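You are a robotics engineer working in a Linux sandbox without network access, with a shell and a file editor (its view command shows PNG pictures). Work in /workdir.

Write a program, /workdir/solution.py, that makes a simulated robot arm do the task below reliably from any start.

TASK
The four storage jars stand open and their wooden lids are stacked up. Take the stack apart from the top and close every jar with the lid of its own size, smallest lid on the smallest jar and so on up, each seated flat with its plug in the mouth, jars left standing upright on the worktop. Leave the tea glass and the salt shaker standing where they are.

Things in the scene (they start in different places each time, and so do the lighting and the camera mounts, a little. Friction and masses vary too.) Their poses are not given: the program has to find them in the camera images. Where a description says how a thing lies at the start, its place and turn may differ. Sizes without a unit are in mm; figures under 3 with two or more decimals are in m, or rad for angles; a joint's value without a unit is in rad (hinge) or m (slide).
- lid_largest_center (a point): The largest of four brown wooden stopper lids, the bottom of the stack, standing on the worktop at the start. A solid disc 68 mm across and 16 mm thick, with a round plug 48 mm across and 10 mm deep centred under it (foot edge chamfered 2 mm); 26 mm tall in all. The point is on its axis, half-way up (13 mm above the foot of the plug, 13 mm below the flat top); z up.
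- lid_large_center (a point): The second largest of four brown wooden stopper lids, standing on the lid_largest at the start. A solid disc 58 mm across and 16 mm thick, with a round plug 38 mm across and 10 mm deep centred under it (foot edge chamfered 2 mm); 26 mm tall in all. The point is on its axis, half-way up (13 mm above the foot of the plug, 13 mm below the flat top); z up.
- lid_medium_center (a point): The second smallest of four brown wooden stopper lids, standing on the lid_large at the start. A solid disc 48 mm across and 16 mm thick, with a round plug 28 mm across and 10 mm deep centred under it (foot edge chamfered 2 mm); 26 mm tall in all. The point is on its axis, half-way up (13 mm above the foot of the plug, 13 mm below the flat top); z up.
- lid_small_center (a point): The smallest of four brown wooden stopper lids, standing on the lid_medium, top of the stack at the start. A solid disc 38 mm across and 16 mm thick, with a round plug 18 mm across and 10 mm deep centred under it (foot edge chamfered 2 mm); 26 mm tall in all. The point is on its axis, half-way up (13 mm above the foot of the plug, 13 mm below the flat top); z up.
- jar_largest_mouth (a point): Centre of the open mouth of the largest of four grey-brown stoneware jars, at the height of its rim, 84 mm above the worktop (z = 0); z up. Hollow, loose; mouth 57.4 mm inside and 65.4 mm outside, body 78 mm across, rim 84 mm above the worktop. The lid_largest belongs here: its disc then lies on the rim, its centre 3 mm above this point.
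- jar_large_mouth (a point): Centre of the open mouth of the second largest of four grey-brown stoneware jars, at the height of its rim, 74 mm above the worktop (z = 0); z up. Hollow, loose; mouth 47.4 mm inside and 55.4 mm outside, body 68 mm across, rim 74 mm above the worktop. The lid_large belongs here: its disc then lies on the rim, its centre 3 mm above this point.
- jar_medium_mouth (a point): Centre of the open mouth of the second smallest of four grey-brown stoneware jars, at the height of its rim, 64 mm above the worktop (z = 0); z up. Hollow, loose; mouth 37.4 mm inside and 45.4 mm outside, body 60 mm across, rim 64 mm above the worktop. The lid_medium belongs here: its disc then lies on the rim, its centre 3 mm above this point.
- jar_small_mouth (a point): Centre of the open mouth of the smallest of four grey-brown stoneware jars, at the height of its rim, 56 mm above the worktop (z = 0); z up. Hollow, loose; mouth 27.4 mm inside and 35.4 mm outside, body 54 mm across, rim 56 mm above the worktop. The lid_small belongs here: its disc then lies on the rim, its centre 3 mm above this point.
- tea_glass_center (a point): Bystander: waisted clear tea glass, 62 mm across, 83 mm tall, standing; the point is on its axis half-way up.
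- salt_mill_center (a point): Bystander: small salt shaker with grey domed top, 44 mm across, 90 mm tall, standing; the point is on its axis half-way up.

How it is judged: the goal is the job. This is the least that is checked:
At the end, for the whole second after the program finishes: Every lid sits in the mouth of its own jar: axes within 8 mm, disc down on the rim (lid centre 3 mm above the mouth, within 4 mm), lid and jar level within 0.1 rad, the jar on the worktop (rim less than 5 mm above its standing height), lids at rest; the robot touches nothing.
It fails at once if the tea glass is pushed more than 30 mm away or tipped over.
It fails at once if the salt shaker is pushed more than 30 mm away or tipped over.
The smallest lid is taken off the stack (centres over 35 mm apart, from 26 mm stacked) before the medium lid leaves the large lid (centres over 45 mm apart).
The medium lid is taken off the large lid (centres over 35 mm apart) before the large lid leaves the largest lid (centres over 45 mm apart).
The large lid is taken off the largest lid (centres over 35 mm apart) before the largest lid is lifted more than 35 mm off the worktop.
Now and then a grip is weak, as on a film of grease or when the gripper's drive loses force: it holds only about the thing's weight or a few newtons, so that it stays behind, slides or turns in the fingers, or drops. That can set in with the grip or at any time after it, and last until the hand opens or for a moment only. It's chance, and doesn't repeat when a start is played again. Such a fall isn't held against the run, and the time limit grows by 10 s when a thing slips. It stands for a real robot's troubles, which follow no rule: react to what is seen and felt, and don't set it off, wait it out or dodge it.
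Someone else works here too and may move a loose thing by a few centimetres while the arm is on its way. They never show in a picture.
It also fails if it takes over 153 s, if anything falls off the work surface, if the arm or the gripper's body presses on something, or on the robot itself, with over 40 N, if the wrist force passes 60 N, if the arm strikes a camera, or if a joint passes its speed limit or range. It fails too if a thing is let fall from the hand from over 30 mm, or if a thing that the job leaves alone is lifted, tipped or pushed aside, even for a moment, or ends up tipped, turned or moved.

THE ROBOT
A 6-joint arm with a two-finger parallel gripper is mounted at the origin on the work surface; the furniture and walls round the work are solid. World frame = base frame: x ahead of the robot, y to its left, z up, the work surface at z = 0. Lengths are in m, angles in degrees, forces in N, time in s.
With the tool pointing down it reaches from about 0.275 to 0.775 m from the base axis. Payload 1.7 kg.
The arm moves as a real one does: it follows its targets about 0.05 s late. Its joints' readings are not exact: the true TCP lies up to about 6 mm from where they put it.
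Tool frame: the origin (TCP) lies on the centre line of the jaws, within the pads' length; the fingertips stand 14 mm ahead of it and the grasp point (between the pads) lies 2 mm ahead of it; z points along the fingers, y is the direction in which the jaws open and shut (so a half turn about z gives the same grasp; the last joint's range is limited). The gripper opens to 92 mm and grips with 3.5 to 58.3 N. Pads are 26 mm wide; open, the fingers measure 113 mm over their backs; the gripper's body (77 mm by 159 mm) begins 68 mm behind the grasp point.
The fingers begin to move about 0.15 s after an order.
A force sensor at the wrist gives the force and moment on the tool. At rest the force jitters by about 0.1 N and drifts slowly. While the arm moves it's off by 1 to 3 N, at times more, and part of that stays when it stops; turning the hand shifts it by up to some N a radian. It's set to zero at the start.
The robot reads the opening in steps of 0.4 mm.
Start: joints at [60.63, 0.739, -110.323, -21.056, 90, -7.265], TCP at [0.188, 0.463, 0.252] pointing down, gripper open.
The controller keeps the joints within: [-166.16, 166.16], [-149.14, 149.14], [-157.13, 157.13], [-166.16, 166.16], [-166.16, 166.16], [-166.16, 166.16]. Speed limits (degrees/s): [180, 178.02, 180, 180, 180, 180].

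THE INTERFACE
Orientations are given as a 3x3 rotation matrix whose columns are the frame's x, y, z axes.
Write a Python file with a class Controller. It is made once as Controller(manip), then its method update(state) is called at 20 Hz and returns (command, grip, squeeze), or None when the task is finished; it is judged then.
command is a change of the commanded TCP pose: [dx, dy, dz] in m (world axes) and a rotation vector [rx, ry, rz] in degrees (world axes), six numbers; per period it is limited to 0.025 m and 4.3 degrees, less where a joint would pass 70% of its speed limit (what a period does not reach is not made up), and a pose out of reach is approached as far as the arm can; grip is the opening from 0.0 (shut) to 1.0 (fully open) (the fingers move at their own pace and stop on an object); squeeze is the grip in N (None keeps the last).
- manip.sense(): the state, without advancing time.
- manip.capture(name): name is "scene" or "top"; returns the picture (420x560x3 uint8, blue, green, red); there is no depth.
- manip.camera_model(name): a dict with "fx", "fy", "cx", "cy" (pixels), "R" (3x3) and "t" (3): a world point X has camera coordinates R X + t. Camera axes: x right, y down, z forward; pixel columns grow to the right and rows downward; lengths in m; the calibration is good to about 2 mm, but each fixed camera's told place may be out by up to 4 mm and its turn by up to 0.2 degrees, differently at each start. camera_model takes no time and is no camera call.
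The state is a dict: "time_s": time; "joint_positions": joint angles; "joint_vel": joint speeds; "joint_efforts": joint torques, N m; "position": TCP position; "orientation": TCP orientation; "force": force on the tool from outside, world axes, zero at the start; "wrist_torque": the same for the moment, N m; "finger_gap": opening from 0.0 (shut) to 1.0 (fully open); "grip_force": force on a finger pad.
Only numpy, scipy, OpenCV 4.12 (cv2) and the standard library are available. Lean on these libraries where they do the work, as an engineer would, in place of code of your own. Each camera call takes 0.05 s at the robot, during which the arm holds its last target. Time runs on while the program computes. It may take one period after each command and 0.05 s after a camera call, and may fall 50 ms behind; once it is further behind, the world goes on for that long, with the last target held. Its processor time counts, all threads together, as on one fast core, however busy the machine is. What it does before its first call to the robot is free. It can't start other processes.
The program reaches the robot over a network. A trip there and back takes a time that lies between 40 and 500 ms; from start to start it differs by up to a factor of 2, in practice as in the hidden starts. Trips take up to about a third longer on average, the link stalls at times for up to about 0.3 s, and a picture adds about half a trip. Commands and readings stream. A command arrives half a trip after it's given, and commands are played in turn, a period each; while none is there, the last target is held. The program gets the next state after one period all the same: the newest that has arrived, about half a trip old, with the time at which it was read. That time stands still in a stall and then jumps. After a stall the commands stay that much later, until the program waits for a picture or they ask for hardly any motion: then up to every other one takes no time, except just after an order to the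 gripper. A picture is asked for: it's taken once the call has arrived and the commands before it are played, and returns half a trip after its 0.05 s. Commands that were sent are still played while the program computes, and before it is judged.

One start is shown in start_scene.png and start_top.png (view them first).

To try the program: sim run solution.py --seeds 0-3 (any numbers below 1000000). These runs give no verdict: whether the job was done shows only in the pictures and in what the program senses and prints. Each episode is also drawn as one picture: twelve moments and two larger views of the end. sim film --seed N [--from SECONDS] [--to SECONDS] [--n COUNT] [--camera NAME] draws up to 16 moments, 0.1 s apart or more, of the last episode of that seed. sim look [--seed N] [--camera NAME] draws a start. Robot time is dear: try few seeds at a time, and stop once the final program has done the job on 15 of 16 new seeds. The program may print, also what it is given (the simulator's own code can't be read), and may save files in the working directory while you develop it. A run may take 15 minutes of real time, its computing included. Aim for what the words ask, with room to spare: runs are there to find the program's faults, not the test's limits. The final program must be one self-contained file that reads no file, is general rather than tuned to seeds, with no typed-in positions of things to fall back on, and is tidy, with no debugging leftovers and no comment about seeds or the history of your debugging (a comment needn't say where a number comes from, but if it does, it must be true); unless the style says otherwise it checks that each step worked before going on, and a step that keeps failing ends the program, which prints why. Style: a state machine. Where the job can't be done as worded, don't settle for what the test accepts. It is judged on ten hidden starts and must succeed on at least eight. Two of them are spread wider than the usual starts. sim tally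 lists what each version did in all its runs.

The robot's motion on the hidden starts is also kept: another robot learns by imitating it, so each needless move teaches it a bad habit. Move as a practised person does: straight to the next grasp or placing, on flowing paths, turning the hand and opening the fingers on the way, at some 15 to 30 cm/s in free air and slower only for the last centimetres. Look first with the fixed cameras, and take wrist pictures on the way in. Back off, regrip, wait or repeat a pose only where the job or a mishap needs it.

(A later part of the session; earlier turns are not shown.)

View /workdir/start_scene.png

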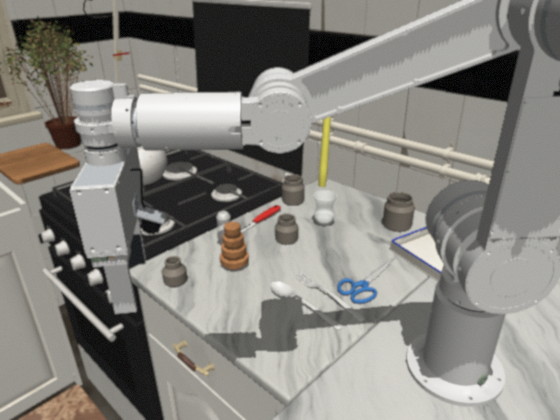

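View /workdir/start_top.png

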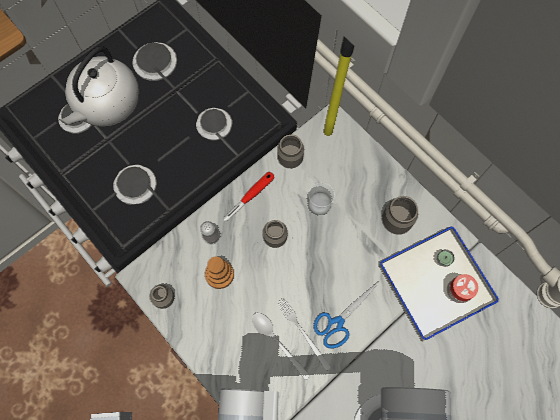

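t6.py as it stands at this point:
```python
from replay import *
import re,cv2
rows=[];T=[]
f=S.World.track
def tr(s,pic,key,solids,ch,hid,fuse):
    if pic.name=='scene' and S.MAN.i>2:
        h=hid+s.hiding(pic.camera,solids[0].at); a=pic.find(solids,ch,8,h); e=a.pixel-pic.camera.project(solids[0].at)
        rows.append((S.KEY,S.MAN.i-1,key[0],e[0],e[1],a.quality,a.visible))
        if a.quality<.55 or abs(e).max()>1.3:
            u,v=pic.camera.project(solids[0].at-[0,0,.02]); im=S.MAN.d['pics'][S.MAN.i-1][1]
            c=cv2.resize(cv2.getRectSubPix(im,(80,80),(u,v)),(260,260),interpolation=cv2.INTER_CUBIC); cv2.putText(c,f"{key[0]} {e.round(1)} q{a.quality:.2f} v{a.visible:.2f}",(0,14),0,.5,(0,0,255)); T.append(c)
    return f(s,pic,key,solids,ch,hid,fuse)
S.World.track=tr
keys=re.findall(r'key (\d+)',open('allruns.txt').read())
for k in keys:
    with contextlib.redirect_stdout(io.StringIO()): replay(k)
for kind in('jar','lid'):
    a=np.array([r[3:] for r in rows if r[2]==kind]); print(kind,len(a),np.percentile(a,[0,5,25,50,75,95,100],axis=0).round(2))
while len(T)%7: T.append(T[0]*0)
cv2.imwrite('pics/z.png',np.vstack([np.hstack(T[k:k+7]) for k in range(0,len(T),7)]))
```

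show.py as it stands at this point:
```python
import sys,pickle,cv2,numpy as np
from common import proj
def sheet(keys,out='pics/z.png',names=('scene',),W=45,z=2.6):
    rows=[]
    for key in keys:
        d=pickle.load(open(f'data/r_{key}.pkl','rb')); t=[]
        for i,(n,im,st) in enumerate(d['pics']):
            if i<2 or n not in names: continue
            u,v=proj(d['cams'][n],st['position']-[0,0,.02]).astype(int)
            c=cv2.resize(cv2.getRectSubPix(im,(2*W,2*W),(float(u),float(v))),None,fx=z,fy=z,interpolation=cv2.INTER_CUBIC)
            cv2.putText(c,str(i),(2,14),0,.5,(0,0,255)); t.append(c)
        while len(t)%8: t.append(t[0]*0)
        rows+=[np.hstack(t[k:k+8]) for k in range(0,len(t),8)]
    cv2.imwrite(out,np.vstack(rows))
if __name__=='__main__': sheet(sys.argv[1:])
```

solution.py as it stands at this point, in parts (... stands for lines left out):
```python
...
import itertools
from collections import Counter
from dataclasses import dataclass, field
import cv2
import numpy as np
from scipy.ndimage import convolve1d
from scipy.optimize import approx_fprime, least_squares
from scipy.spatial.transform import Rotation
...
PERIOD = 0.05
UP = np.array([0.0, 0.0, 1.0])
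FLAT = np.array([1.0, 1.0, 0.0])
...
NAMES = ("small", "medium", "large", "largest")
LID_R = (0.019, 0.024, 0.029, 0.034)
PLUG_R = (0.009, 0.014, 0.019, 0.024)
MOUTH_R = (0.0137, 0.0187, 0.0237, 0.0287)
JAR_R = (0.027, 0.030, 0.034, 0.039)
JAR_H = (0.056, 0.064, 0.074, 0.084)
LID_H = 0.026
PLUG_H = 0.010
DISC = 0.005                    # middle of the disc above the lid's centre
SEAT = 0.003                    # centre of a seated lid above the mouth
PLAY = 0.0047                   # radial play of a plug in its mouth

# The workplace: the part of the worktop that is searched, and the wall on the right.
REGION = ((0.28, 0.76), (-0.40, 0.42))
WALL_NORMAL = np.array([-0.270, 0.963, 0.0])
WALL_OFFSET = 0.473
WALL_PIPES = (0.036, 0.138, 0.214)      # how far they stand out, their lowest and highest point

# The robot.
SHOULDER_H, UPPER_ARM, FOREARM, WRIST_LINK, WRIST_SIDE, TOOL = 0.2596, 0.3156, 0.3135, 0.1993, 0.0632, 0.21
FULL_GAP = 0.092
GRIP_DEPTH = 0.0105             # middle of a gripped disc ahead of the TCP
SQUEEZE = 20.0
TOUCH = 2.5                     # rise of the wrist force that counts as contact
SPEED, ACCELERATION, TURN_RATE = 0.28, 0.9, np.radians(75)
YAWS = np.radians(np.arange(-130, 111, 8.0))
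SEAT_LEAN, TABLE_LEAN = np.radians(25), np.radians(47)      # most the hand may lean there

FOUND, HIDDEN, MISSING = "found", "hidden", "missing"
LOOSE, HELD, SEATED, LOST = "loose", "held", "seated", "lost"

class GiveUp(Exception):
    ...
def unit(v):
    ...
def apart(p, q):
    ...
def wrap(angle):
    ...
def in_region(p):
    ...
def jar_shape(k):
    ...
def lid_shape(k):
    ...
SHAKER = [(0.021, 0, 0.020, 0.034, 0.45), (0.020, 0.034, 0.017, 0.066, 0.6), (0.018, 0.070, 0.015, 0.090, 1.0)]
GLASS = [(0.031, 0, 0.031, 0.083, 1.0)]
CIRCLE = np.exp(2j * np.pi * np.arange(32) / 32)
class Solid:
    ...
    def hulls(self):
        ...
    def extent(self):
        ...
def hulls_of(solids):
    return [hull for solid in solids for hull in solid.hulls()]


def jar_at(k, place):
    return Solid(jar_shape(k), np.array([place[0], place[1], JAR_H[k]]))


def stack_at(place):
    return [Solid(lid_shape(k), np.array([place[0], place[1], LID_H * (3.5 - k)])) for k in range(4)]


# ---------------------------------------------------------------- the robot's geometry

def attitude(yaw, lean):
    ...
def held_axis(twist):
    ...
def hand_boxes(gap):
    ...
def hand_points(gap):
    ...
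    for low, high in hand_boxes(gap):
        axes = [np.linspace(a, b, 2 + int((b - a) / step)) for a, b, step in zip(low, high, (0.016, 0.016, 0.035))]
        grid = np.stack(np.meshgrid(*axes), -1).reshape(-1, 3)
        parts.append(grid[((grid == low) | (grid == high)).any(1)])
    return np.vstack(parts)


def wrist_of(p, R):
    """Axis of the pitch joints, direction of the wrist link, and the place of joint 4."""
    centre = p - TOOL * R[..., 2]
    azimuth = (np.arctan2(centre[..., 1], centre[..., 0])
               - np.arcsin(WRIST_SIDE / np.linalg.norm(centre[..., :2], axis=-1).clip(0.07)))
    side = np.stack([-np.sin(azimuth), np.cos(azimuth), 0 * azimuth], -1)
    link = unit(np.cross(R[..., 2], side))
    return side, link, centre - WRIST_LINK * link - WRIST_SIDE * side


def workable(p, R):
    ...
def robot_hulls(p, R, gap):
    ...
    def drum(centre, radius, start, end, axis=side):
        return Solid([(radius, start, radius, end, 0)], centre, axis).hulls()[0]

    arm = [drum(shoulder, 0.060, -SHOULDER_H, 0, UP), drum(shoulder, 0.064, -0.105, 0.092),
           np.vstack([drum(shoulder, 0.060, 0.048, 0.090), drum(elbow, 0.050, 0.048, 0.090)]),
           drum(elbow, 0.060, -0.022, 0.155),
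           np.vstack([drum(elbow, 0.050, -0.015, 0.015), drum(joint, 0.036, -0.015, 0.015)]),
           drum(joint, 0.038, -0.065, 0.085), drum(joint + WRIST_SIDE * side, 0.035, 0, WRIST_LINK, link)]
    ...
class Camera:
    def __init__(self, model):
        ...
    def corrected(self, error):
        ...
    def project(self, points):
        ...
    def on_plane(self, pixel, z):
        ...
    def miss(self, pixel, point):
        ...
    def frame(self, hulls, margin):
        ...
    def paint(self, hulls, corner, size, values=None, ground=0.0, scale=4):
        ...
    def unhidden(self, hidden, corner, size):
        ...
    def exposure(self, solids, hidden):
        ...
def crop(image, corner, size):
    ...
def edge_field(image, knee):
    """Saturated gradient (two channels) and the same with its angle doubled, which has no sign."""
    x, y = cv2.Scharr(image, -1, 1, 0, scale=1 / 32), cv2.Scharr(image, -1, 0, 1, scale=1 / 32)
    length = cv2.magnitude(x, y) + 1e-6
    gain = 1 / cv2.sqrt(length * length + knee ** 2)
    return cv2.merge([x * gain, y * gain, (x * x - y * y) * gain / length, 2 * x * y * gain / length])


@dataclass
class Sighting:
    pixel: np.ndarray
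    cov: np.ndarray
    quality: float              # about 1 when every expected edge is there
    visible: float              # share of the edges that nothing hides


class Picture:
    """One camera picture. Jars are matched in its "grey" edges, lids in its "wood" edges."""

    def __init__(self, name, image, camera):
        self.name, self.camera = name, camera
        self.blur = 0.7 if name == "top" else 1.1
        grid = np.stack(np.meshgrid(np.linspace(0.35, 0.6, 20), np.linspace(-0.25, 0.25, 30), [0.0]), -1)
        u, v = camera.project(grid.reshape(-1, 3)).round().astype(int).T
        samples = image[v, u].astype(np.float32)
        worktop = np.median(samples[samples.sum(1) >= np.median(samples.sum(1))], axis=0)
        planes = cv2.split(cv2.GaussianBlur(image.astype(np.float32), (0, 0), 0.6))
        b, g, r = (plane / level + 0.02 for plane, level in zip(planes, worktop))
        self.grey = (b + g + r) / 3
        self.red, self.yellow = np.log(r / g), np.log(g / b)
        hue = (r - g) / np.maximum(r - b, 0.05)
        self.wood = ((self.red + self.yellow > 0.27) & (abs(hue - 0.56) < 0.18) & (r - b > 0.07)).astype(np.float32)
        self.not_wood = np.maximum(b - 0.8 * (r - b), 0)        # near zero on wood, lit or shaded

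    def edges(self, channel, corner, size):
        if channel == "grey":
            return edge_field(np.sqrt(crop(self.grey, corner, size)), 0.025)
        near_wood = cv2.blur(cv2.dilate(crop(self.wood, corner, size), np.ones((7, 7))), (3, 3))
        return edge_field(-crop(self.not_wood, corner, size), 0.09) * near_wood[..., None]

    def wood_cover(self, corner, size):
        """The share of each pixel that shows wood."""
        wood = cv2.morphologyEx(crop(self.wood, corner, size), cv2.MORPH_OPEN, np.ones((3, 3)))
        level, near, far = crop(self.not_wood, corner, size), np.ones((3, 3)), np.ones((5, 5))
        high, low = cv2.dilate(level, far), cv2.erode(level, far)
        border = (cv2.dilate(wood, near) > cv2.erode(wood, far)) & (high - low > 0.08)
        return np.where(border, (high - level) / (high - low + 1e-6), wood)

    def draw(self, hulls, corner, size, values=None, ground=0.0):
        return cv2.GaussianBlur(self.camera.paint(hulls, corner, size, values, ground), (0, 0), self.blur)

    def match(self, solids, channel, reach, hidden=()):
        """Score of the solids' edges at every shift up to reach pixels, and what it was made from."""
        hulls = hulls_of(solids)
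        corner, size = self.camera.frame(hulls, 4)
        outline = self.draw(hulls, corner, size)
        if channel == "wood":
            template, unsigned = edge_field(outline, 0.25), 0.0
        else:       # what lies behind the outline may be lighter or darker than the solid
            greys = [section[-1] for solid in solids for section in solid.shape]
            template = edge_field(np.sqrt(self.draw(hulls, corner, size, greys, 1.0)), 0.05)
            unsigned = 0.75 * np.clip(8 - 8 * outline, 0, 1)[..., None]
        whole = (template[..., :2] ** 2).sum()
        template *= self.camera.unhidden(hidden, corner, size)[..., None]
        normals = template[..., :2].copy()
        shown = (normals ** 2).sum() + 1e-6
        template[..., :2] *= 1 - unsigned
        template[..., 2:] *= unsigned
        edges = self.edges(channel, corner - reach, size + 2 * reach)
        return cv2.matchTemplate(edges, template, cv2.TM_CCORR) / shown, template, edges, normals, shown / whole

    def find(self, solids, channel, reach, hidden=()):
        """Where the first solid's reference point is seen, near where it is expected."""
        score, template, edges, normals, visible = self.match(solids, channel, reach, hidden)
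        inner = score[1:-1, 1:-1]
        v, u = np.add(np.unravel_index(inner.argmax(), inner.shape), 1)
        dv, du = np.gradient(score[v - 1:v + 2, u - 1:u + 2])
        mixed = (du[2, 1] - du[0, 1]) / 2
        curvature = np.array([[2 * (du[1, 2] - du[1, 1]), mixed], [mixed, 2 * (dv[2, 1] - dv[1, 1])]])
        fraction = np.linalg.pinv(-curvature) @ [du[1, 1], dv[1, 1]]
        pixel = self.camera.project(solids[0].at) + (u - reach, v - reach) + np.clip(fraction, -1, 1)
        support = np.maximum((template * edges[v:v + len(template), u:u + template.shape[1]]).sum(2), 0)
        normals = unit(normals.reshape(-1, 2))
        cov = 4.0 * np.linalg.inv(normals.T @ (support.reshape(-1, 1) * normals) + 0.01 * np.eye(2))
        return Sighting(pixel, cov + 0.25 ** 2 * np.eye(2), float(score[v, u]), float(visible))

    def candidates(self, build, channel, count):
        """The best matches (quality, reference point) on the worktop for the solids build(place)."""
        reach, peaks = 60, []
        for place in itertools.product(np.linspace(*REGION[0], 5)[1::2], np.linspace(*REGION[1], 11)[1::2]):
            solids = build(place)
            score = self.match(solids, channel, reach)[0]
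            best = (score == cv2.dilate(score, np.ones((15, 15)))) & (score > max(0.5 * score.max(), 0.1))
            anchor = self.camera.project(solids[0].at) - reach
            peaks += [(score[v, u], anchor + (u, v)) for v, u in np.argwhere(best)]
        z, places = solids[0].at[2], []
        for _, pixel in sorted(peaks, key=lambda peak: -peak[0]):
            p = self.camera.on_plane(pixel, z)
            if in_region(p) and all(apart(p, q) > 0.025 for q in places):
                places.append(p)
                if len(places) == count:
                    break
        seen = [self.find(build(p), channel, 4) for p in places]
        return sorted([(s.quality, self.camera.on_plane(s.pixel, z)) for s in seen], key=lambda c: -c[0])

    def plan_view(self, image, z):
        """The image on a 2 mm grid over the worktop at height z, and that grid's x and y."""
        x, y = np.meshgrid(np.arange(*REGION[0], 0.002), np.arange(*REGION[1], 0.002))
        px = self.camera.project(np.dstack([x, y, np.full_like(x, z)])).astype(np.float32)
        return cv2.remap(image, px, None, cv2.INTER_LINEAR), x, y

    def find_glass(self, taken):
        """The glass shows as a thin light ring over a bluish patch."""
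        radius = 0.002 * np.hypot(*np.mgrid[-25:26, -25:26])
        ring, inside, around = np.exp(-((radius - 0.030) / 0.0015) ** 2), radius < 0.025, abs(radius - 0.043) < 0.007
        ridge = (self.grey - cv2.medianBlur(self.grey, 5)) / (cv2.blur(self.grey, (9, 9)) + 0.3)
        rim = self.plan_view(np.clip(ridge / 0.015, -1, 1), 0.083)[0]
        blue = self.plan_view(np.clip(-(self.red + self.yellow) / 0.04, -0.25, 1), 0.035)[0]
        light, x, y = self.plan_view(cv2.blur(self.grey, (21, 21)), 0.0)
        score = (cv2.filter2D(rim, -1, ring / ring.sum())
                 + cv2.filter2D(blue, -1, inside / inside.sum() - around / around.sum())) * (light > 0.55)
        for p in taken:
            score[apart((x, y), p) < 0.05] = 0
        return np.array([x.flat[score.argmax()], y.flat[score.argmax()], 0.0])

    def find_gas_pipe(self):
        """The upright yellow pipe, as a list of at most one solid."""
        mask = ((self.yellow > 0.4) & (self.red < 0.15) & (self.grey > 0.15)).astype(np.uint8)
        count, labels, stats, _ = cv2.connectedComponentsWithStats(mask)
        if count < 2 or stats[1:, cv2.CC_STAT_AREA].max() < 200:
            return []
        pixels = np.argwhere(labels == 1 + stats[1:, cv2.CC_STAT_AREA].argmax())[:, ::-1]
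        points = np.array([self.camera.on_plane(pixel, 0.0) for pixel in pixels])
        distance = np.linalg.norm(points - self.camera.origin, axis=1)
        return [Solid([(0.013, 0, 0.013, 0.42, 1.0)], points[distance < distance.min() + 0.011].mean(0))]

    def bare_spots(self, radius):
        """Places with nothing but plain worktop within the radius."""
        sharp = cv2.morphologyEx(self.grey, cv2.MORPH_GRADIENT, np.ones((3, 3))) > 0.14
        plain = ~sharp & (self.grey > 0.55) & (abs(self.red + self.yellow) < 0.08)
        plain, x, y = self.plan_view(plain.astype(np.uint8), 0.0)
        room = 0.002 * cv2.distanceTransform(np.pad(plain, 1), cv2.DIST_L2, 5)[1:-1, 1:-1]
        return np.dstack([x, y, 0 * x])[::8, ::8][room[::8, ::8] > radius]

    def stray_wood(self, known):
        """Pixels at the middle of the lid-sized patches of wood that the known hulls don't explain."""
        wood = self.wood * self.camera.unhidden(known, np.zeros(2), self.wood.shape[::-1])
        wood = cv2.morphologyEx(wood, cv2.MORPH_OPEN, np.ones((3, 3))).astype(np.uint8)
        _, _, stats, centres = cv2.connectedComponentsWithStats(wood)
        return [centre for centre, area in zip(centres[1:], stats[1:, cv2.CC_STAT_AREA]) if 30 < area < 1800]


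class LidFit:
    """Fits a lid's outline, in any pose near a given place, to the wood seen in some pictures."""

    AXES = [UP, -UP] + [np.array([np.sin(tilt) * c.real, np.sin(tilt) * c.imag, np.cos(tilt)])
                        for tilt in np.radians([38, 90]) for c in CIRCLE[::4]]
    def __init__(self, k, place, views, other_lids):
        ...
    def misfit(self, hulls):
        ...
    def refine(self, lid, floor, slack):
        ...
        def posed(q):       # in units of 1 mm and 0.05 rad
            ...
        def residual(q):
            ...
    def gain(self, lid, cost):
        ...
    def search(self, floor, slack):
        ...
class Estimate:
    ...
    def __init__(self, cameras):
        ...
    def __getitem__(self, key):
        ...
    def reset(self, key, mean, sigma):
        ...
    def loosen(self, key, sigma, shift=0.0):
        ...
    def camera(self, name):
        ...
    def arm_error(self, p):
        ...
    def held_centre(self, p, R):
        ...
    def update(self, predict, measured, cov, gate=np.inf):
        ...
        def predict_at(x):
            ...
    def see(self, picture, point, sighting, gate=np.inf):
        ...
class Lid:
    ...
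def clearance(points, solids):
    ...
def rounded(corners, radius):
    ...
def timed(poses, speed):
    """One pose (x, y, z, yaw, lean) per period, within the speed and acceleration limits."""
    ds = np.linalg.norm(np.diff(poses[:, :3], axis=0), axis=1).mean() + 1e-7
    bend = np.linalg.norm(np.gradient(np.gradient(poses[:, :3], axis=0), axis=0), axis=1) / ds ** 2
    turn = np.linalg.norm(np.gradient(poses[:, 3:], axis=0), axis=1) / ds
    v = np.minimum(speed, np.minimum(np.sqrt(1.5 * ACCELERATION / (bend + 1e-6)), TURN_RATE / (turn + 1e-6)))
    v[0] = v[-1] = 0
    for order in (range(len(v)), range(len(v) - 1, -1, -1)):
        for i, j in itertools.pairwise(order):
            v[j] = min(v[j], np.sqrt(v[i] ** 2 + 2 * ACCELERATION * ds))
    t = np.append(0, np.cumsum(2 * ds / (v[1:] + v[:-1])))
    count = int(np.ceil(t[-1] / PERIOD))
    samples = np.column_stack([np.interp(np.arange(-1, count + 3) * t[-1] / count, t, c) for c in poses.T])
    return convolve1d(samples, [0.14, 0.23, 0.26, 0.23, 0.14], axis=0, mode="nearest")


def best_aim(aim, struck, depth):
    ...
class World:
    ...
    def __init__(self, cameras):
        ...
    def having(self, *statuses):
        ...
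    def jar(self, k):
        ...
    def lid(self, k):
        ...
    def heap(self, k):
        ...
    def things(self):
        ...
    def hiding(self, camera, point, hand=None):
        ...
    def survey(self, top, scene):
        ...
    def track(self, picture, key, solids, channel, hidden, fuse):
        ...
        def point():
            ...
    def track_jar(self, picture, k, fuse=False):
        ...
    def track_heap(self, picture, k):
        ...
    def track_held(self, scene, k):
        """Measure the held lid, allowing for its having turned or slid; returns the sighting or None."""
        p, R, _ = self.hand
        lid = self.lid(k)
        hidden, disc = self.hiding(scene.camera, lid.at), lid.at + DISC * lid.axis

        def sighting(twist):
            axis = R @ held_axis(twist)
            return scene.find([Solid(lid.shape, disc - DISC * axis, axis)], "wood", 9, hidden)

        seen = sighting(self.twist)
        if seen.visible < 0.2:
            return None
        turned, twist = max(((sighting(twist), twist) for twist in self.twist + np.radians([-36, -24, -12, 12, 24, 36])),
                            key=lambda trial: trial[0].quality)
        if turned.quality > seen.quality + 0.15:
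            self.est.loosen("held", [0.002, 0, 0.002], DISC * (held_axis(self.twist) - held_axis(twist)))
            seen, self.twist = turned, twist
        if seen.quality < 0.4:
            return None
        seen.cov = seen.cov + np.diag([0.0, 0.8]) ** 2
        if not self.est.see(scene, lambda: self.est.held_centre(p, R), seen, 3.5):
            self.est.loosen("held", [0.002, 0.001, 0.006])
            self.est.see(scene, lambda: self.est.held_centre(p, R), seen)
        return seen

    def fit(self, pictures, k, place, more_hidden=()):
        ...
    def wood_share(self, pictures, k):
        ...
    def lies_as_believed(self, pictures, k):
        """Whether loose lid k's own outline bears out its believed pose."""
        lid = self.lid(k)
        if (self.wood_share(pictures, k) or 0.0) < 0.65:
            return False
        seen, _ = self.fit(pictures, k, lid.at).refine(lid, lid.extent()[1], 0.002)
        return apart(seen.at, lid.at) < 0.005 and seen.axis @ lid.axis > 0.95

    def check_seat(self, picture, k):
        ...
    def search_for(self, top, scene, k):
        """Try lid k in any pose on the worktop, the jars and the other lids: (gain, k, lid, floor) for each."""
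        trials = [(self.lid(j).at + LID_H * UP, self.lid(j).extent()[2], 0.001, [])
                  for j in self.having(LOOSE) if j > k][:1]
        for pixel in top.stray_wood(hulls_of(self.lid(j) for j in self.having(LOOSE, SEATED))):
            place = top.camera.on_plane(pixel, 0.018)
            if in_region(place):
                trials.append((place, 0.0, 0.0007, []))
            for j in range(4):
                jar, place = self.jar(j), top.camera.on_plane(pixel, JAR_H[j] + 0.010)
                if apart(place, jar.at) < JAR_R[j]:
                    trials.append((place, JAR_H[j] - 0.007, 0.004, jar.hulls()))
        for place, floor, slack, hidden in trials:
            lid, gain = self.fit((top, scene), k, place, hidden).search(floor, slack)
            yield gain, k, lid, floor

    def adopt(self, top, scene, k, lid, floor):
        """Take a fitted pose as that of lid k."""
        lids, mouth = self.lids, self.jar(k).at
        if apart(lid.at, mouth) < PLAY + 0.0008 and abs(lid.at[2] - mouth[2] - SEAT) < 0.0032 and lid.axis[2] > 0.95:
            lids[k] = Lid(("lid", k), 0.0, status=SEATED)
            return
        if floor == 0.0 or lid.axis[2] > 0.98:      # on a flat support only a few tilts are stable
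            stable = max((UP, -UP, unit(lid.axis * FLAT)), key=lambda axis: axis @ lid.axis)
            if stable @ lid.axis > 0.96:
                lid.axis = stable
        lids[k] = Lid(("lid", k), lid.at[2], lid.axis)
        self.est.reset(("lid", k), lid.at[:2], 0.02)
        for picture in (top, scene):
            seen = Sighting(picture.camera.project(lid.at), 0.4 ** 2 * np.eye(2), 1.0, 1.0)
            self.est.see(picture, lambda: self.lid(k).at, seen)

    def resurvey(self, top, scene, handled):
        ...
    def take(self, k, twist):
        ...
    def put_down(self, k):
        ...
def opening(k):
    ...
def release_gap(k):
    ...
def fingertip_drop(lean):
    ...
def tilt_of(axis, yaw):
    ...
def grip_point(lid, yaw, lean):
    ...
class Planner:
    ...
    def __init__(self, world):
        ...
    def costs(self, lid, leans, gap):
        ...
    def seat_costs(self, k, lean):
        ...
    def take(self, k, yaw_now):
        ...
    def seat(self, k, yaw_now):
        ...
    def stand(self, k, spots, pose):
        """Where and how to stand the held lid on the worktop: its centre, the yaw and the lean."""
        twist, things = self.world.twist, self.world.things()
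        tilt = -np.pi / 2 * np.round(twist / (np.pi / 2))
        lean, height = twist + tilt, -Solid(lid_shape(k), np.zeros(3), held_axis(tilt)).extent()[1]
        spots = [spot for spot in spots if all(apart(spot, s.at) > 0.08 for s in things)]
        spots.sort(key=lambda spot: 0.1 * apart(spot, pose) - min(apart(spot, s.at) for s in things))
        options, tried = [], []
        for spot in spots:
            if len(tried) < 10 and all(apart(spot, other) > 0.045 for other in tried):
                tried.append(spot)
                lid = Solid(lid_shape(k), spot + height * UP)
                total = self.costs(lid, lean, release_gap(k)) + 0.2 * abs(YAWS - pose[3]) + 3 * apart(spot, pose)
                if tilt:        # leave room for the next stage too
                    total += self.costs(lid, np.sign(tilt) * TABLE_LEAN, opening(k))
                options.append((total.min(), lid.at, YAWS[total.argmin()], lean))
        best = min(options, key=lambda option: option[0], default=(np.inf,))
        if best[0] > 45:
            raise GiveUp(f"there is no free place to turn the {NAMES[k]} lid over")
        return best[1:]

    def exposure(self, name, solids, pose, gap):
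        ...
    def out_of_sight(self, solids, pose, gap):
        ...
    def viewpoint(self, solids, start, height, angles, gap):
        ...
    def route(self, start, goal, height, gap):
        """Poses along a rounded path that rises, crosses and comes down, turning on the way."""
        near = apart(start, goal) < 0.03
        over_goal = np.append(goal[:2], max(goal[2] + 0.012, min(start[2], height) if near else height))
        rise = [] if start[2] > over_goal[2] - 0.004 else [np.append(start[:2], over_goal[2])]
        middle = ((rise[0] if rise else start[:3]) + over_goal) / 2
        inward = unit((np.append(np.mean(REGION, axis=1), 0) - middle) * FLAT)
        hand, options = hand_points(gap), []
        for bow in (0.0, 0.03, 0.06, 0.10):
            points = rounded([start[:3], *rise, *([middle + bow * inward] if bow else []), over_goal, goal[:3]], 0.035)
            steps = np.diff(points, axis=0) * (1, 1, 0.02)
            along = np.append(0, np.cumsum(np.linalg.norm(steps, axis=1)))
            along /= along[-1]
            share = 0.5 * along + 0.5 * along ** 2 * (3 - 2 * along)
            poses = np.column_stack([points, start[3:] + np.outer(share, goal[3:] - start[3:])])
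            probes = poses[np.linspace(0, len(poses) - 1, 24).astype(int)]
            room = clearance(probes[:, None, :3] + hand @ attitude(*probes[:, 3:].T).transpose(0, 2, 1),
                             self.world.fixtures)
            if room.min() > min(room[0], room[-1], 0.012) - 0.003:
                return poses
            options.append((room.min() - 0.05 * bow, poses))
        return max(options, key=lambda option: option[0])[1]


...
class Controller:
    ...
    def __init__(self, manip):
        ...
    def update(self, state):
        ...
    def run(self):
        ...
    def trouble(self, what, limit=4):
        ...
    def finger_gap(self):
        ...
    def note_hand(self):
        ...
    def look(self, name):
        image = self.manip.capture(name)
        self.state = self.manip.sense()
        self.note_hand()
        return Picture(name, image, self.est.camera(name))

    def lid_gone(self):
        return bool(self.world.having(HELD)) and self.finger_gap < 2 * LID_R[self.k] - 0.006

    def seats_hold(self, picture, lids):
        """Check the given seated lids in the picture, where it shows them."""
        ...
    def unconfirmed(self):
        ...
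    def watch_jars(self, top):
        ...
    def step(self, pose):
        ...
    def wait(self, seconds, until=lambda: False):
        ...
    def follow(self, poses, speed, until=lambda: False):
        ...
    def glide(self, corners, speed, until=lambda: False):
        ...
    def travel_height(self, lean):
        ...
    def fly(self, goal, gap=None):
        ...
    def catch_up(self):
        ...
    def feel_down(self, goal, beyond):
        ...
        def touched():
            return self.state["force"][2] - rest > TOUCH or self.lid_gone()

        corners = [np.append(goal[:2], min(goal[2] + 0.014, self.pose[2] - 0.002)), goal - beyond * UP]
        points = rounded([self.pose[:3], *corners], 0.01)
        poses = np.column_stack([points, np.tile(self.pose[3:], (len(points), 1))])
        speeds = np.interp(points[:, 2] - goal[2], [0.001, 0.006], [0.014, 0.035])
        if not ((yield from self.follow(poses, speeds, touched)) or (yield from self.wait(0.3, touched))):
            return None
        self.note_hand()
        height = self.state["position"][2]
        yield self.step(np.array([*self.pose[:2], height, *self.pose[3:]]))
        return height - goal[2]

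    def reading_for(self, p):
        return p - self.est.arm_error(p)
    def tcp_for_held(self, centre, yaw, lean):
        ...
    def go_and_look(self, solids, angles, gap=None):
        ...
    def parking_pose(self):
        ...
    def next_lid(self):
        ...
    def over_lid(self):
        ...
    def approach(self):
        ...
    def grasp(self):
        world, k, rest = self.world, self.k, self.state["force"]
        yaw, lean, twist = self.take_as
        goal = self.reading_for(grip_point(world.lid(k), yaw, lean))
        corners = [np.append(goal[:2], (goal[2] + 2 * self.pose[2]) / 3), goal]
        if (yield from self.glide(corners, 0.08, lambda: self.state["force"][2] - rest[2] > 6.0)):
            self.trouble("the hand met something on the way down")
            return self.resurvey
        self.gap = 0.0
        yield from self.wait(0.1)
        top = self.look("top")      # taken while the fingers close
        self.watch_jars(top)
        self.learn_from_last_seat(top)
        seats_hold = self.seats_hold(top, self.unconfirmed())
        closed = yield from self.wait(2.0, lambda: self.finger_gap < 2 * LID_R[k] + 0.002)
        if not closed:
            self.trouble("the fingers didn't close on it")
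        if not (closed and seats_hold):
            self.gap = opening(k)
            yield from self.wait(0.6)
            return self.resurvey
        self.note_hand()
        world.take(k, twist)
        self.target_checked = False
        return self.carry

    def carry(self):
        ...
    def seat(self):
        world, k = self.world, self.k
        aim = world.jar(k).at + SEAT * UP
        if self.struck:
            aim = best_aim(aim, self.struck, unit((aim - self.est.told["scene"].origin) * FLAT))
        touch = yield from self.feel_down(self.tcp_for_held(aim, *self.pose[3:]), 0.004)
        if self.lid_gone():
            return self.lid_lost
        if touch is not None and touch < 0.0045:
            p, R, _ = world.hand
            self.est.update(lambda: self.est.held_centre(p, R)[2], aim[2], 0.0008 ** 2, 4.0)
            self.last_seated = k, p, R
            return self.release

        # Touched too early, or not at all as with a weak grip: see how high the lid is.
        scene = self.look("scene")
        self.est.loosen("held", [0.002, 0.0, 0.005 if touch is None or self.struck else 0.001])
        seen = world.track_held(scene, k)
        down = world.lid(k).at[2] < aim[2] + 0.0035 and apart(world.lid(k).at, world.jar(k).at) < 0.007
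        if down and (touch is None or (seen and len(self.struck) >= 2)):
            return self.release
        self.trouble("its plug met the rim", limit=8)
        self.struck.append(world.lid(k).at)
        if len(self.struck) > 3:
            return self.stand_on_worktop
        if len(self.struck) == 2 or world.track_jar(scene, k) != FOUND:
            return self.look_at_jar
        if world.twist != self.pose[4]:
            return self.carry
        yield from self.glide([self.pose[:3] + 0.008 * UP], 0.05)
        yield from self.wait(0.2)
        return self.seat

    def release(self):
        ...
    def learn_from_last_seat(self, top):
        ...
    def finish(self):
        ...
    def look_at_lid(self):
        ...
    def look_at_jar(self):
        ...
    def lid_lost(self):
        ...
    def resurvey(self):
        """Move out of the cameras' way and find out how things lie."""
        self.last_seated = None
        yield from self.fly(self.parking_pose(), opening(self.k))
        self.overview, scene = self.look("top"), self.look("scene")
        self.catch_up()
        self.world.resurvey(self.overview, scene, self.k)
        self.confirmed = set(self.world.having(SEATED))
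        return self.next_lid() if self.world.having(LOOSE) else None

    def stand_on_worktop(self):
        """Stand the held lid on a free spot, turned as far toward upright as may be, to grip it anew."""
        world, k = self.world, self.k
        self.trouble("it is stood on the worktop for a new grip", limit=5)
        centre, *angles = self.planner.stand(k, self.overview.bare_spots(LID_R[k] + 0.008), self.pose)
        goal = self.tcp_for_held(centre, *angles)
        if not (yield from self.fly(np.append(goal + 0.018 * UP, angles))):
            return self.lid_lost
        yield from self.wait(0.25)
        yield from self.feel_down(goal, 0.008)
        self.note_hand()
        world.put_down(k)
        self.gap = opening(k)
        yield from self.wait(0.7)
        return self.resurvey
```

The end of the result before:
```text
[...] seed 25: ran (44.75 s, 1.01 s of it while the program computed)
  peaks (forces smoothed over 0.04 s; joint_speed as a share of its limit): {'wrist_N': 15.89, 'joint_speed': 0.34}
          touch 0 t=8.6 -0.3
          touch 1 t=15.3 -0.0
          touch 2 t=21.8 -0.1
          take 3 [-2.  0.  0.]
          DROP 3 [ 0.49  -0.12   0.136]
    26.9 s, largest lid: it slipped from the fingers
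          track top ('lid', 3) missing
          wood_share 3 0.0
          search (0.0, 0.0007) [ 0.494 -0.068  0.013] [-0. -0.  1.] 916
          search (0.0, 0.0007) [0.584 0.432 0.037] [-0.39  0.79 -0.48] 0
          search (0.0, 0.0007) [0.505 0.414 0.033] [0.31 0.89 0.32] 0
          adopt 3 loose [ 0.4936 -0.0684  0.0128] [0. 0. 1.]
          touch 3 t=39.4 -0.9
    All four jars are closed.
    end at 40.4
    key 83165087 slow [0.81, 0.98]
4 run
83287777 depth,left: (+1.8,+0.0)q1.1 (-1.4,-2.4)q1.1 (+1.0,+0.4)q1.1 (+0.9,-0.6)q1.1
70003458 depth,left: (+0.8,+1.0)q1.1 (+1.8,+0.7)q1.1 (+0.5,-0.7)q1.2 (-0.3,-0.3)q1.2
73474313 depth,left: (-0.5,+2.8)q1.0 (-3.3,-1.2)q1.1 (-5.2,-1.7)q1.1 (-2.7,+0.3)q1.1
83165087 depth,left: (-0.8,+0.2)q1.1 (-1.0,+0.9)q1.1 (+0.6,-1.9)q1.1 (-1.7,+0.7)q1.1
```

```bash
cd /workdir; sim film --seed 24 --from 22 --to 47 --n 16; sim tally; python3 - <<'E'
import pickle,numpy as np
np.set_printoptions(precision=2,suppress=True,linewidth=200)
for k in (83287777,70003458,73474313):
    L=pickle.load(open(f'data/r_{k}.pkl','rb'))['log']; V=np.array([l[0]['joint_vel'] for l in L])
    for j in range(6):
        i=abs(V[:,j]).argmax()
        if abs(V[i,j])>90: print(k,j,V[i,j].round(),L[i][0]['time_s'],L[i][0]['position'],L[i][0]['joint_positions'])
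    Q=np.array([l[0]['joint_positions'] for l in L]); print(Q.min(0),Q.max(0))
E
```

```text
picture: /workdir/pics/part_0_24.png
version 1, probe.py: 16 runs, on seeds 0-15; peak wrist force 0 N, highest fall 0 mm, largest shift of a thing to be left alone 3 mm
version 2, dev.py: 2 runs, on seeds 0-1; peak wrist force 14 N, highest fall 0 mm, largest shift of a thing to be left alone 2 mm
version 3, dev.py: 8 runs, on seeds 2-9; peak wrist force 22 N, highest fall 0 mm, largest shift of a thing to be left alone 2 mm
version 4, dev.py: 16 runs, on seeds 7-22; peak wrist force 32 N, highest fall 1 mm, largest shift of a thing to be left alone 2 mm
version 5, dev.py: 4 runs, on seeds 22-25; peak wrist force 20 N, highest fall 88 mm, largest shift of a thing to be left alone 2 mm
The program as it stands hasn't run.
83287777 3 119.0 24.925 [0.56 0.   0.14] [ -6.25  23.77 -99.57 -24.81  90.5    3.55]
[ -27.43  -32.26 -131.62  -63.72   87.95  -11.24] [ 60.68  47.7  -76.36   3.56  91.87  94.66]
70003458 2 -108.0 49.0167 [0.53 0.08 0.26] [ -2.25  37.94 -44.4   47.83 100.28  12.35]
70003458 3 -97.0 26.8417 [0.32 0.18 0.2 ] [  24.03  -18.05 -156.13  -68.05   82.13   21.06]
70003458 5 -92.0 26.8417 [0.32 0.18 0.2 ] [  24.03  -18.05 -156.13  -68.05   82.13   21.06]
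[ -42.55  -26.08 -157.24 -108.42   47.3  -126.4 ] [ 60.87  55.37 -29.67  54.54 136.14  94.66]
73474313 1 100.0 29.225 [0.31 0.25 0.11] [  52.06   23.12 -147.65  -85.39   43.68   84.35]
73474313 2 -134.0 47.425 [0.56 0.22 0.26] [  8.53  44.89 -35.75  43.76 111.13  28.12]
73474313 3 126.0 43.1667 [0.53 0.23 0.15] [ 11.91  28.94 -84.78  -4.8  105.25  36.85]
[ -32.13  -20.62 -147.74 -108.37   42.92   -7.27] [ 61.6   60.16 -20.96  50.9  122.56  94.66]
```

View /workdir/pics/part_0_24.png

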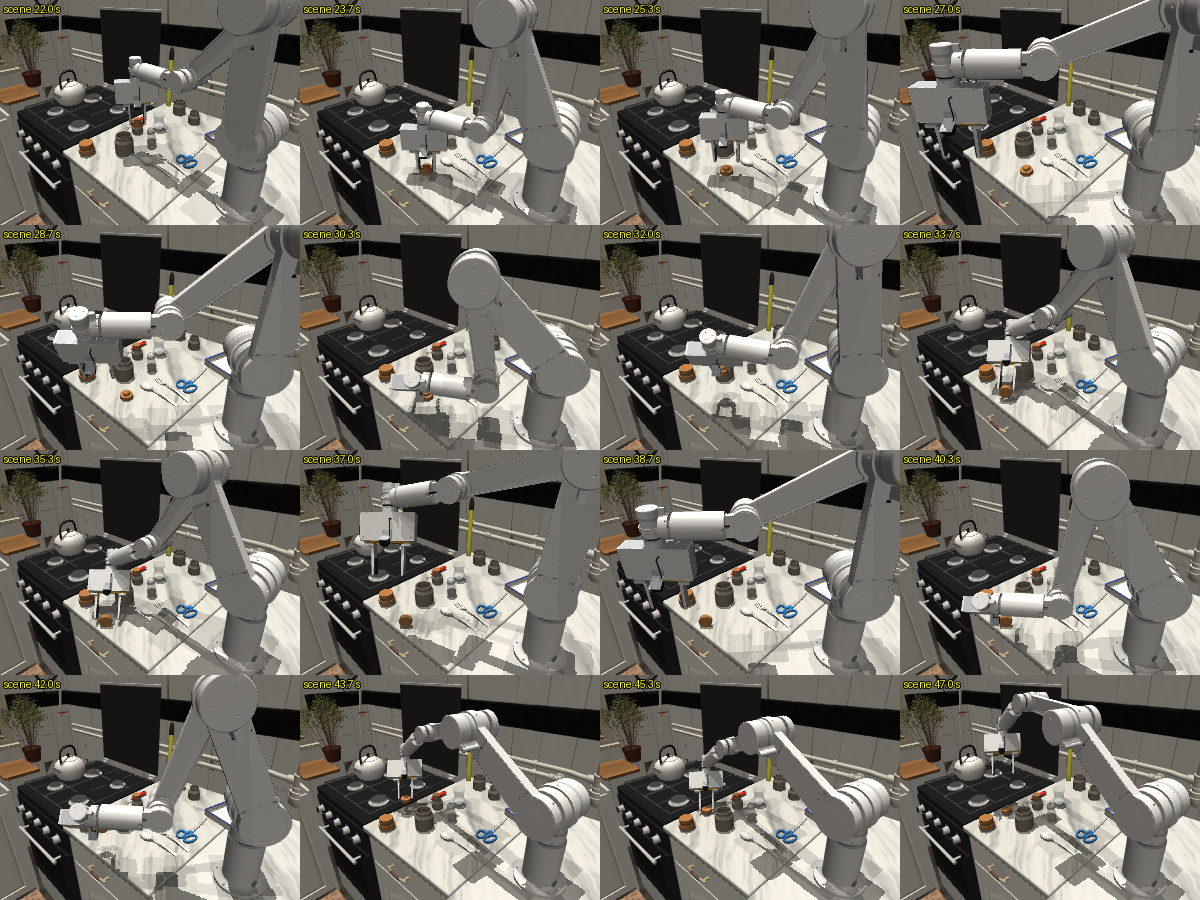

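```bash
cd /workdir; cat > ed.py <<'E'
s=open('solution.py').read()
def rep(a,b):
    global s
    assert s.count(a)==1,(a,s.count(a)); s=s.replace(a,b)
def between(a,b,new):
    global s
    i=s.index(a); j=s.index(b,i); s=s[:i]+new+s[j:]
def save(): open('solution.py','w').write(s)
E
python3 - <<'E'
exec(open('ed.py').read())
rep("(-0.40, 0.42))","(-0.40, 0.40))")
rep("SPEED, ACCELERATION, TURN_RATE = 0.28, 0.9, np.radians(75)","SPEED, ACCELERATION = 0.28, 0.9\nTURN_RATE, JOINT_RATE = np.radians(75), np.radians(90)")
rep("PLAY = 0.0047 ","TOPPLED = np.arctan2(10, 12)    # tilt of a lid that leans on its plug's foot and its disc's edge\nPLAY = 0.0047 ")
between("def wrist_of","    def drum(",'''def arm_of(p, R):
    """For tool poses: the six joint angles, the axis of the pitch joints, and the places of elbow and joint 4."""
    def dot(a, b):
        return (a * b).sum(-1)

    centre = p - TOOL * R[..., 2]
    q1 = (np.arctan2(centre[..., 1], centre[..., 0])
          - np.arcsin(WRIST_SIDE / np.linalg.norm(centre[..., :2], axis=-1).clip(0.07)))
    ahead = np.stack([np.cos(q1), np.sin(q1), 0 * q1], -1)
    side = np.cross(UP, ahead)
    link = unit(np.cross(R[..., 2], side))
    wrist = centre - WRIST_LINK * link - WRIST_SIDE * side
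    out, up = dot(wrist, ahead), wrist[..., 2] - SHOULDER_H
    q3 = -np.arccos(((out ** 2 + up ** 2 - UPPER_ARM ** 2 - FOREARM ** 2) / (2 * UPPER_ARM * FOREARM)).clip(-1, 1))
    q2 = np.arctan2(out, up) + np.arctan2(FOREARM * np.sin(q3), UPPER_ARM + FOREARM * np.cos(q3))
    q4 = np.arctan2(dot(link, ahead), link[..., 2]) - q2 + q3
    q5, q6 = np.arccos(dot(side, R[..., 2])), np.arctan2(-dot(link, R[..., 1]), dot(link, R[..., 0]))
    elbow = SHOULDER_H * UP + UPPER_ARM * (np.sin(q2)[..., None] * ahead + np.cos(q2)[..., None] * UP)
    return np.stack([q1, q2, q3, q4, q5, q6], -1), side, elbow, wrist


def workable(p, R):
    """Whether the arm takes the poses well within its range, its wrist clear of the jars and the wall."""
    q, _, _, wrist = arm_of(p, R)
    return ((abs(q) < np.radians(154)).all(-1) & (q[..., 2] < np.radians(-35))
            & (wrist[..., 2] > 0.15) & (wrist @ WALL_NORMAL + WALL_OFFSET > 0.11))


def robot_hulls(p, R, gap):
    """Convex hulls of the hand and the arm."""
    _, side, elbow, wrist = arm_of(p, R)
    shoulder, link = SHOULDER_H * UP, unit(np.cross(R[:, 2], side))

''')
s=s.replace("drum(joint","drum(wrist")
rep('''    v = np.minimum(speed, np.minimum(np.sqrt(1.5 * ACCELERATION / (bend + 1e-6)), TURN_RATE / (turn + 1e-6)))
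''','''    joint = abs(np.gradient(arm_of(poses[:, :3], attitude(*poses[:, 3:].T))[0], axis=0)).max(1) / ds
    v = np.minimum(speed, np.min([np.sqrt(1.5 * ACCELERATION / (bend + 1e-6)),
                                  TURN_RATE / (turn + 1e-6), JOINT_RATE / (joint + 1e-6)], axis=0))
''')
between("        near = apart(start, goal) < 0.03","            steps = np.diff",'''        if apart(start, goal) < 0.03 and abs(goal[3] - start[3]) < 0.2:
            height = min(height, max(start[2], goal[2] + 0.01))
        rise, fall = ([np.append(end[:2], height)] if end[2] < height - 0.004 else [] for end in (start, goal))
        middle = ((rise or [start[:3]])[0] + (fall or [goal[:3]])[0]) / 2
        to_open_space = unit((np.append(np.mean(REGION, axis=1), 0) - middle) * FLAT)
        hand, options = hand_points(gap), []
        for bow in (0.0, 0.03, 0.06, 0.10, 0.15):
            via = [middle + bow * to_open_space] if bow else []
            points = rounded([start[:3], *rise, *via, *fall, goal[:3]], 0.035)
''')
between("            room = clearance(probes","\n\n# ----",'''            R = attitude(*probes[:, 3:].T)
            room = clearance(probes[:, None, :3] + hand @ R.transpose(0, 2, 1), self.world.fixtures)
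            fault = max(min(room[0], room[-1], 0.012) - 0.003 - room.min(), 0) + 0.01 * (~workable(probes[:, :3], R)).sum()
            if fault == 0:
                return poses
            options.append((fault + 0.05 * bow, poses))
        return min(options, key=lambda option: option[0])[1]
''')
rep('''            along /= along[-1]
''','''            along /= along[-1] + 1e-9
''')
rep('''        if floor == 0.0 or lid.axis[2] > 0.98:      # on a flat support only a few tilts are stable
            stable = max((UP, -UP, unit(lid.axis * FLAT)), key=lambda axis: axis @ lid.axis)
            if stable @ lid.axis > 0.96:
                lid.axis = stable
''','''        if (flat and stable_axis(lid.axis) @ lid.axis > 0.97) or lid.axis[2] > 0.995:
            lid.axis = stable_axis(lid.axis)
''')
rep("def adopt(self, top, scene, k, lid, floor):","def adopt(self, top, scene, k, lid, flat):")
rep('"""Take a fitted pose as that of lid k."""','"""Take a fitted pose as that of lid k; flat says that it rests on a flat support."""')
rep("yield gain, k, lid, floor","yield gain, k, lid, not hidden")
rep("(gain, k, lid, floor) for each","(gain, k, lid, flat) for each")
rep("< 0.0032 and lid.axis[2] > 0.95","< 0.0036 and lid.axis[2] > 0.95")
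rep('''def stack_at(place):''','''def stable_axis(axis):
    """The nearest way in which a lid can rest on a flat support: upright, toppled, on edge or upside down."""
    level = unit(axis * FLAT)
    return max((UP, np.cos(TOPPLED) * UP + np.sin(TOPPLED) * level, level, -UP), key=lambda stable: stable @ axis)


def stack_at(place):''')
rep("for tilt in np.radians([38, 90])","for tilt in (TOPPLED, np.pi / 2)")
rep('''        lid = self.lid(k)
        axis = max((UP, -UP, unit(lid.axis * FLAT)), key=lambda axis: axis @ lid.axis)
''','''        lid = self.lid(k)
        axis = stable_axis(lid.axis)
''')
rep('''        """Places with nothing but plain worktop within the radius."""''','''        """Places with at least the radius of plain worktop round them, and how much they have."""''')
rep('''        return np.dstack([x, y, 0 * x])[::8, ::8][room[::8, ::8] > radius]''','''        spots = zip(np.dstack([x, y, 0 * x])[::8, ::8].reshape(-1, 3), room[::8, ::8].ravel())
        return [(spot, bare) for spot, bare in spots if bare > radius]''')
between("        spots = [spot for spot in spots if all","                if tilt: ",'''        spots = [(spot, min(bare, 0.06), min(apart(spot, s.at) for s in things)) for spot, bare in spots]
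        spots.sort(key=lambda entry: 0.1 * apart(entry[0], pose) - entry[1] - min(entry[2], 0.14))
        options, tried = [], []
        for spot, bare, nearest in spots:
            if nearest > 0.075 and len(tried) < 14 and all(apart(spot, other) > 0.04 for other in tried):
                tried.append(spot)
                lid = Solid(lid_shape(k), spot + height * UP)
                total = (self.costs(lid, lean, release_gap(k)) + 0.2 * abs(YAWS - pose[3])
                         + 3 * apart(spot, pose) + 100 * (0.06 - bare))
''')
rep("touch < 0.0045:","touch < 0.0055:")
rep("if down and (touch is None or (seen and len(self.struck) >= 2)):","if down and (touch is None or (seen and len(self.struck) >= (1 if touch < 0.007 else 2))):")
rep('''        self.note_hand()
        height = self.state["position"][2]
        yield self.step(np.array([*self.pose[:2], height, *self.pose[3:]]))
        return height - goal[2]
''','''        self.note_hand()
        yield self.stop_pressing()
        return self.pose[2] - goal[2]

    def stop_pressing(self):
        """Take back the part of a descent that was commanded beyond the contact."""
        return self.step(np.array([*self.pose[:2], self.state["position"][2], *self.pose[3:]]))
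''')
rep('''            self.trouble("the hand met''','''            yield self.stop_pressing()
            self.trouble("the hand met''')
rep('''        yield from self.wait(0.7)
        return self.resurvey
''','''        yield from self.wait(0.5)
        top = yield from self.go_and_look([world.lid(k)], (angles[0], 0.0))
        if world.track_heap(top, k) != FOUND or not world.lies_as_believed((top, self.look("scene")), k):
            return self.resurvey
        return self.next_lid()
''')
rep('''        return self.next_lid() if self.world.having(LOOSE) else None
''','''        return self.next_lid() if self.world.having(LOOSE) else None
''')
save()
E
python3 - <<'E'
import pickle,numpy as np,re,io,contextlib
from solution import *
L=pickle.load(open('data/r_73474313.pkl','rb'))['log']
P=np.array([l[0]['position'] for l in L]);R=np.array([l[0]['orientation'] for l in L]);Q=np.array([l[0]['joint_positions'] for l in L])
print(abs(np.degrees(arm_of(P,R)[0])-Q).max(0))
# seated lids declared lost: does the resurvey see that they are seated?
H=lambda st:(st['position'],st['orientation'],st['finger_gap']*FULL_GAP)
for key in dict.fromkeys(re.findall(r'key (\d+)',open('allruns.txt').read())):
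  d=pickle.load(open(f'data/r_{key}.pkl','rb')); w=World({n:Camera(c) for n,c in d['cams'].items()})
  def pic(i):
    n,im,st=d['pics'][i]; w.hand=H(st); return Picture(n,im,w.est.camera(n))
  w.survey(pic(0),pic(1)); o=[]
  for k in range(4): w.est.loosen(('jar',k),0,d['jars'][k][:2]-w.est['jar',k] if apart(d['jars'][k],w.est['jar',k])>.008 else 0)
  for k in range(4):
    for l in w.lids: l.status=SEATED
    w.lids[k].status=LOST; t,s=pic(-1),pic(-2)
    f=max(w.search_for(t,s,k),key=lambda f:f[0]); e=(f[2].at-w.jar(k).at-SEAT*UP)*1000; w.adopt(t,s,*f[1:])
    o.append(f"{w.lids[k].status[:3]} {np.hypot(*e[:2]):.1f} z{e[2]:+.1f} t{np.degrees(np.arccos(f[2].axis[2])):.0f}")
  print(key,o)
E
```

```text
[5.92635877e-03 2.17186397e-02 3.18975057e-02 1.30917652e-02
 9.41501423e+01 7.37712145e-03]
70120114 ['loo 1.4 z+4.1 t26', 'sea 0.6 z+1.9 t4', 'loo 1.0 z+9.6 t169', 'sea 0.3 z+1.0 t1']
81146406 ['loo 1.3 z+7.1 t166', 'sea 1.3 z+0.4 t2', 'sea 0.9 z+0.7 t1', 'sea 2.5 z+1.6 t2']
81149465 ['sea 3.4 z+1.4 t9', 'loo 1.0 z+6.2 t34', 'sea 1.9 z+3.5 t4', 'sea 4.5 z+1.4 t1']
84599844 ['sea 2.1 z+0.7 t4', 'sea 0.6 z+0.7 t1', 'sea 1.6 z+1.6 t1', 'sea 1.2 z+2.4 t4']
79420154 ['sea 3.1 z+1.2 t9', 'loo 0.5 z+7.3 t171', 'loo 2.4 z+7.5 t28', 'sea 2.5 z+1.0 t1']
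80941404 ['sea 2.0 z+1.3 t2', 'loo 2.7 z+6.1 t39', 'sea 0.4 z-0.2 t2', 'sea 2.1 z+2.0 t0']
79908700 ['sea 1.5 z+0.2 t3', 'sea 2.9 z+0.6 t4', 'sea 1.4 z+1.1 t2', 'sea 2.9 z+1.7 t1']
83389365 ['loo 2.5 z+3.6 t16', 'sea 1.2 z-0.2 t0', 'sea 1.3 z-0.0 t2', 'loo 0.8 z+6.3 t16']
83983643 ['sea 1.7 z+1.0 t9', 'sea 0.9 z+3.6 t7', 'sea 0.2 z-0.2 t2', 'sea 1.4 z+0.7 t1']
81084021 ['loo 1.9 z+10.4 t33', 'sea 1.6 z+0.3 t1', 'sea 1.0 z-0.1 t1', 'sea 0.7 z+0.9 t2']
71022807 ['loo 1.2 z+6.2 t169', 'loo 1.6 z+7.2 t28', 'sea 2.0 z+2.3 t3', 'sea 2.3 z+0.8 t0']
75566024 ['sea 1.6 z+1.3 t5', 'sea 2.8 z+2.4 t8', 'sea 0.4 z+0.9 t4', 'loo 0.9 z+9.7 t171']
77157233 ['loo 4.4 z+3.4 t40', 'loo 2.7 z+7.0 t171', 'sea 1.8 z+0.5 t1', 'sea 1.8 z+2.1 t4']
74088557 ['sea 0.7 z+0.8 t3', 'sea 1.4 z+2.4 t3', 'loo 1.7 z+7.6 t170', 'sea 3.9 z+0.2 t1']
79515120 ['sea 1.4 z+1.0 t3', 'loo 0.3 z+6.5 t172', 'sea 1.7 z+3.5 t8', 'loo 2.3 z+10.5 t28']
83287777 ['loo 3.8 z+2.3 t40', 'loo 7.2 z+1.0 t7', 'sea 0.9 z+0.2 t1', 'sea 0.8 z+0.5 t1']
70003458 ['sea 2.1 z+0.3 t1', 'sea 0.9 z+1.5 t3', 'sea 1.1 z+0.9 t2', 'loo 1.5 z+9.3 t171']
73474313 ['sea 3.9 z+1.7 t8', 'sea 4.4 z+1.3 t2', 'loo 6.8 z+1.2 t0', 'loo 6.1 z+7.2 t175']
83165087 ['loo 0.3 z+6.4 t168', 'loo 1.4 z+7.1 t172', 'sea 1.3 z+1.1 t1', 'sea 3.5 z+2.4 t5']
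```

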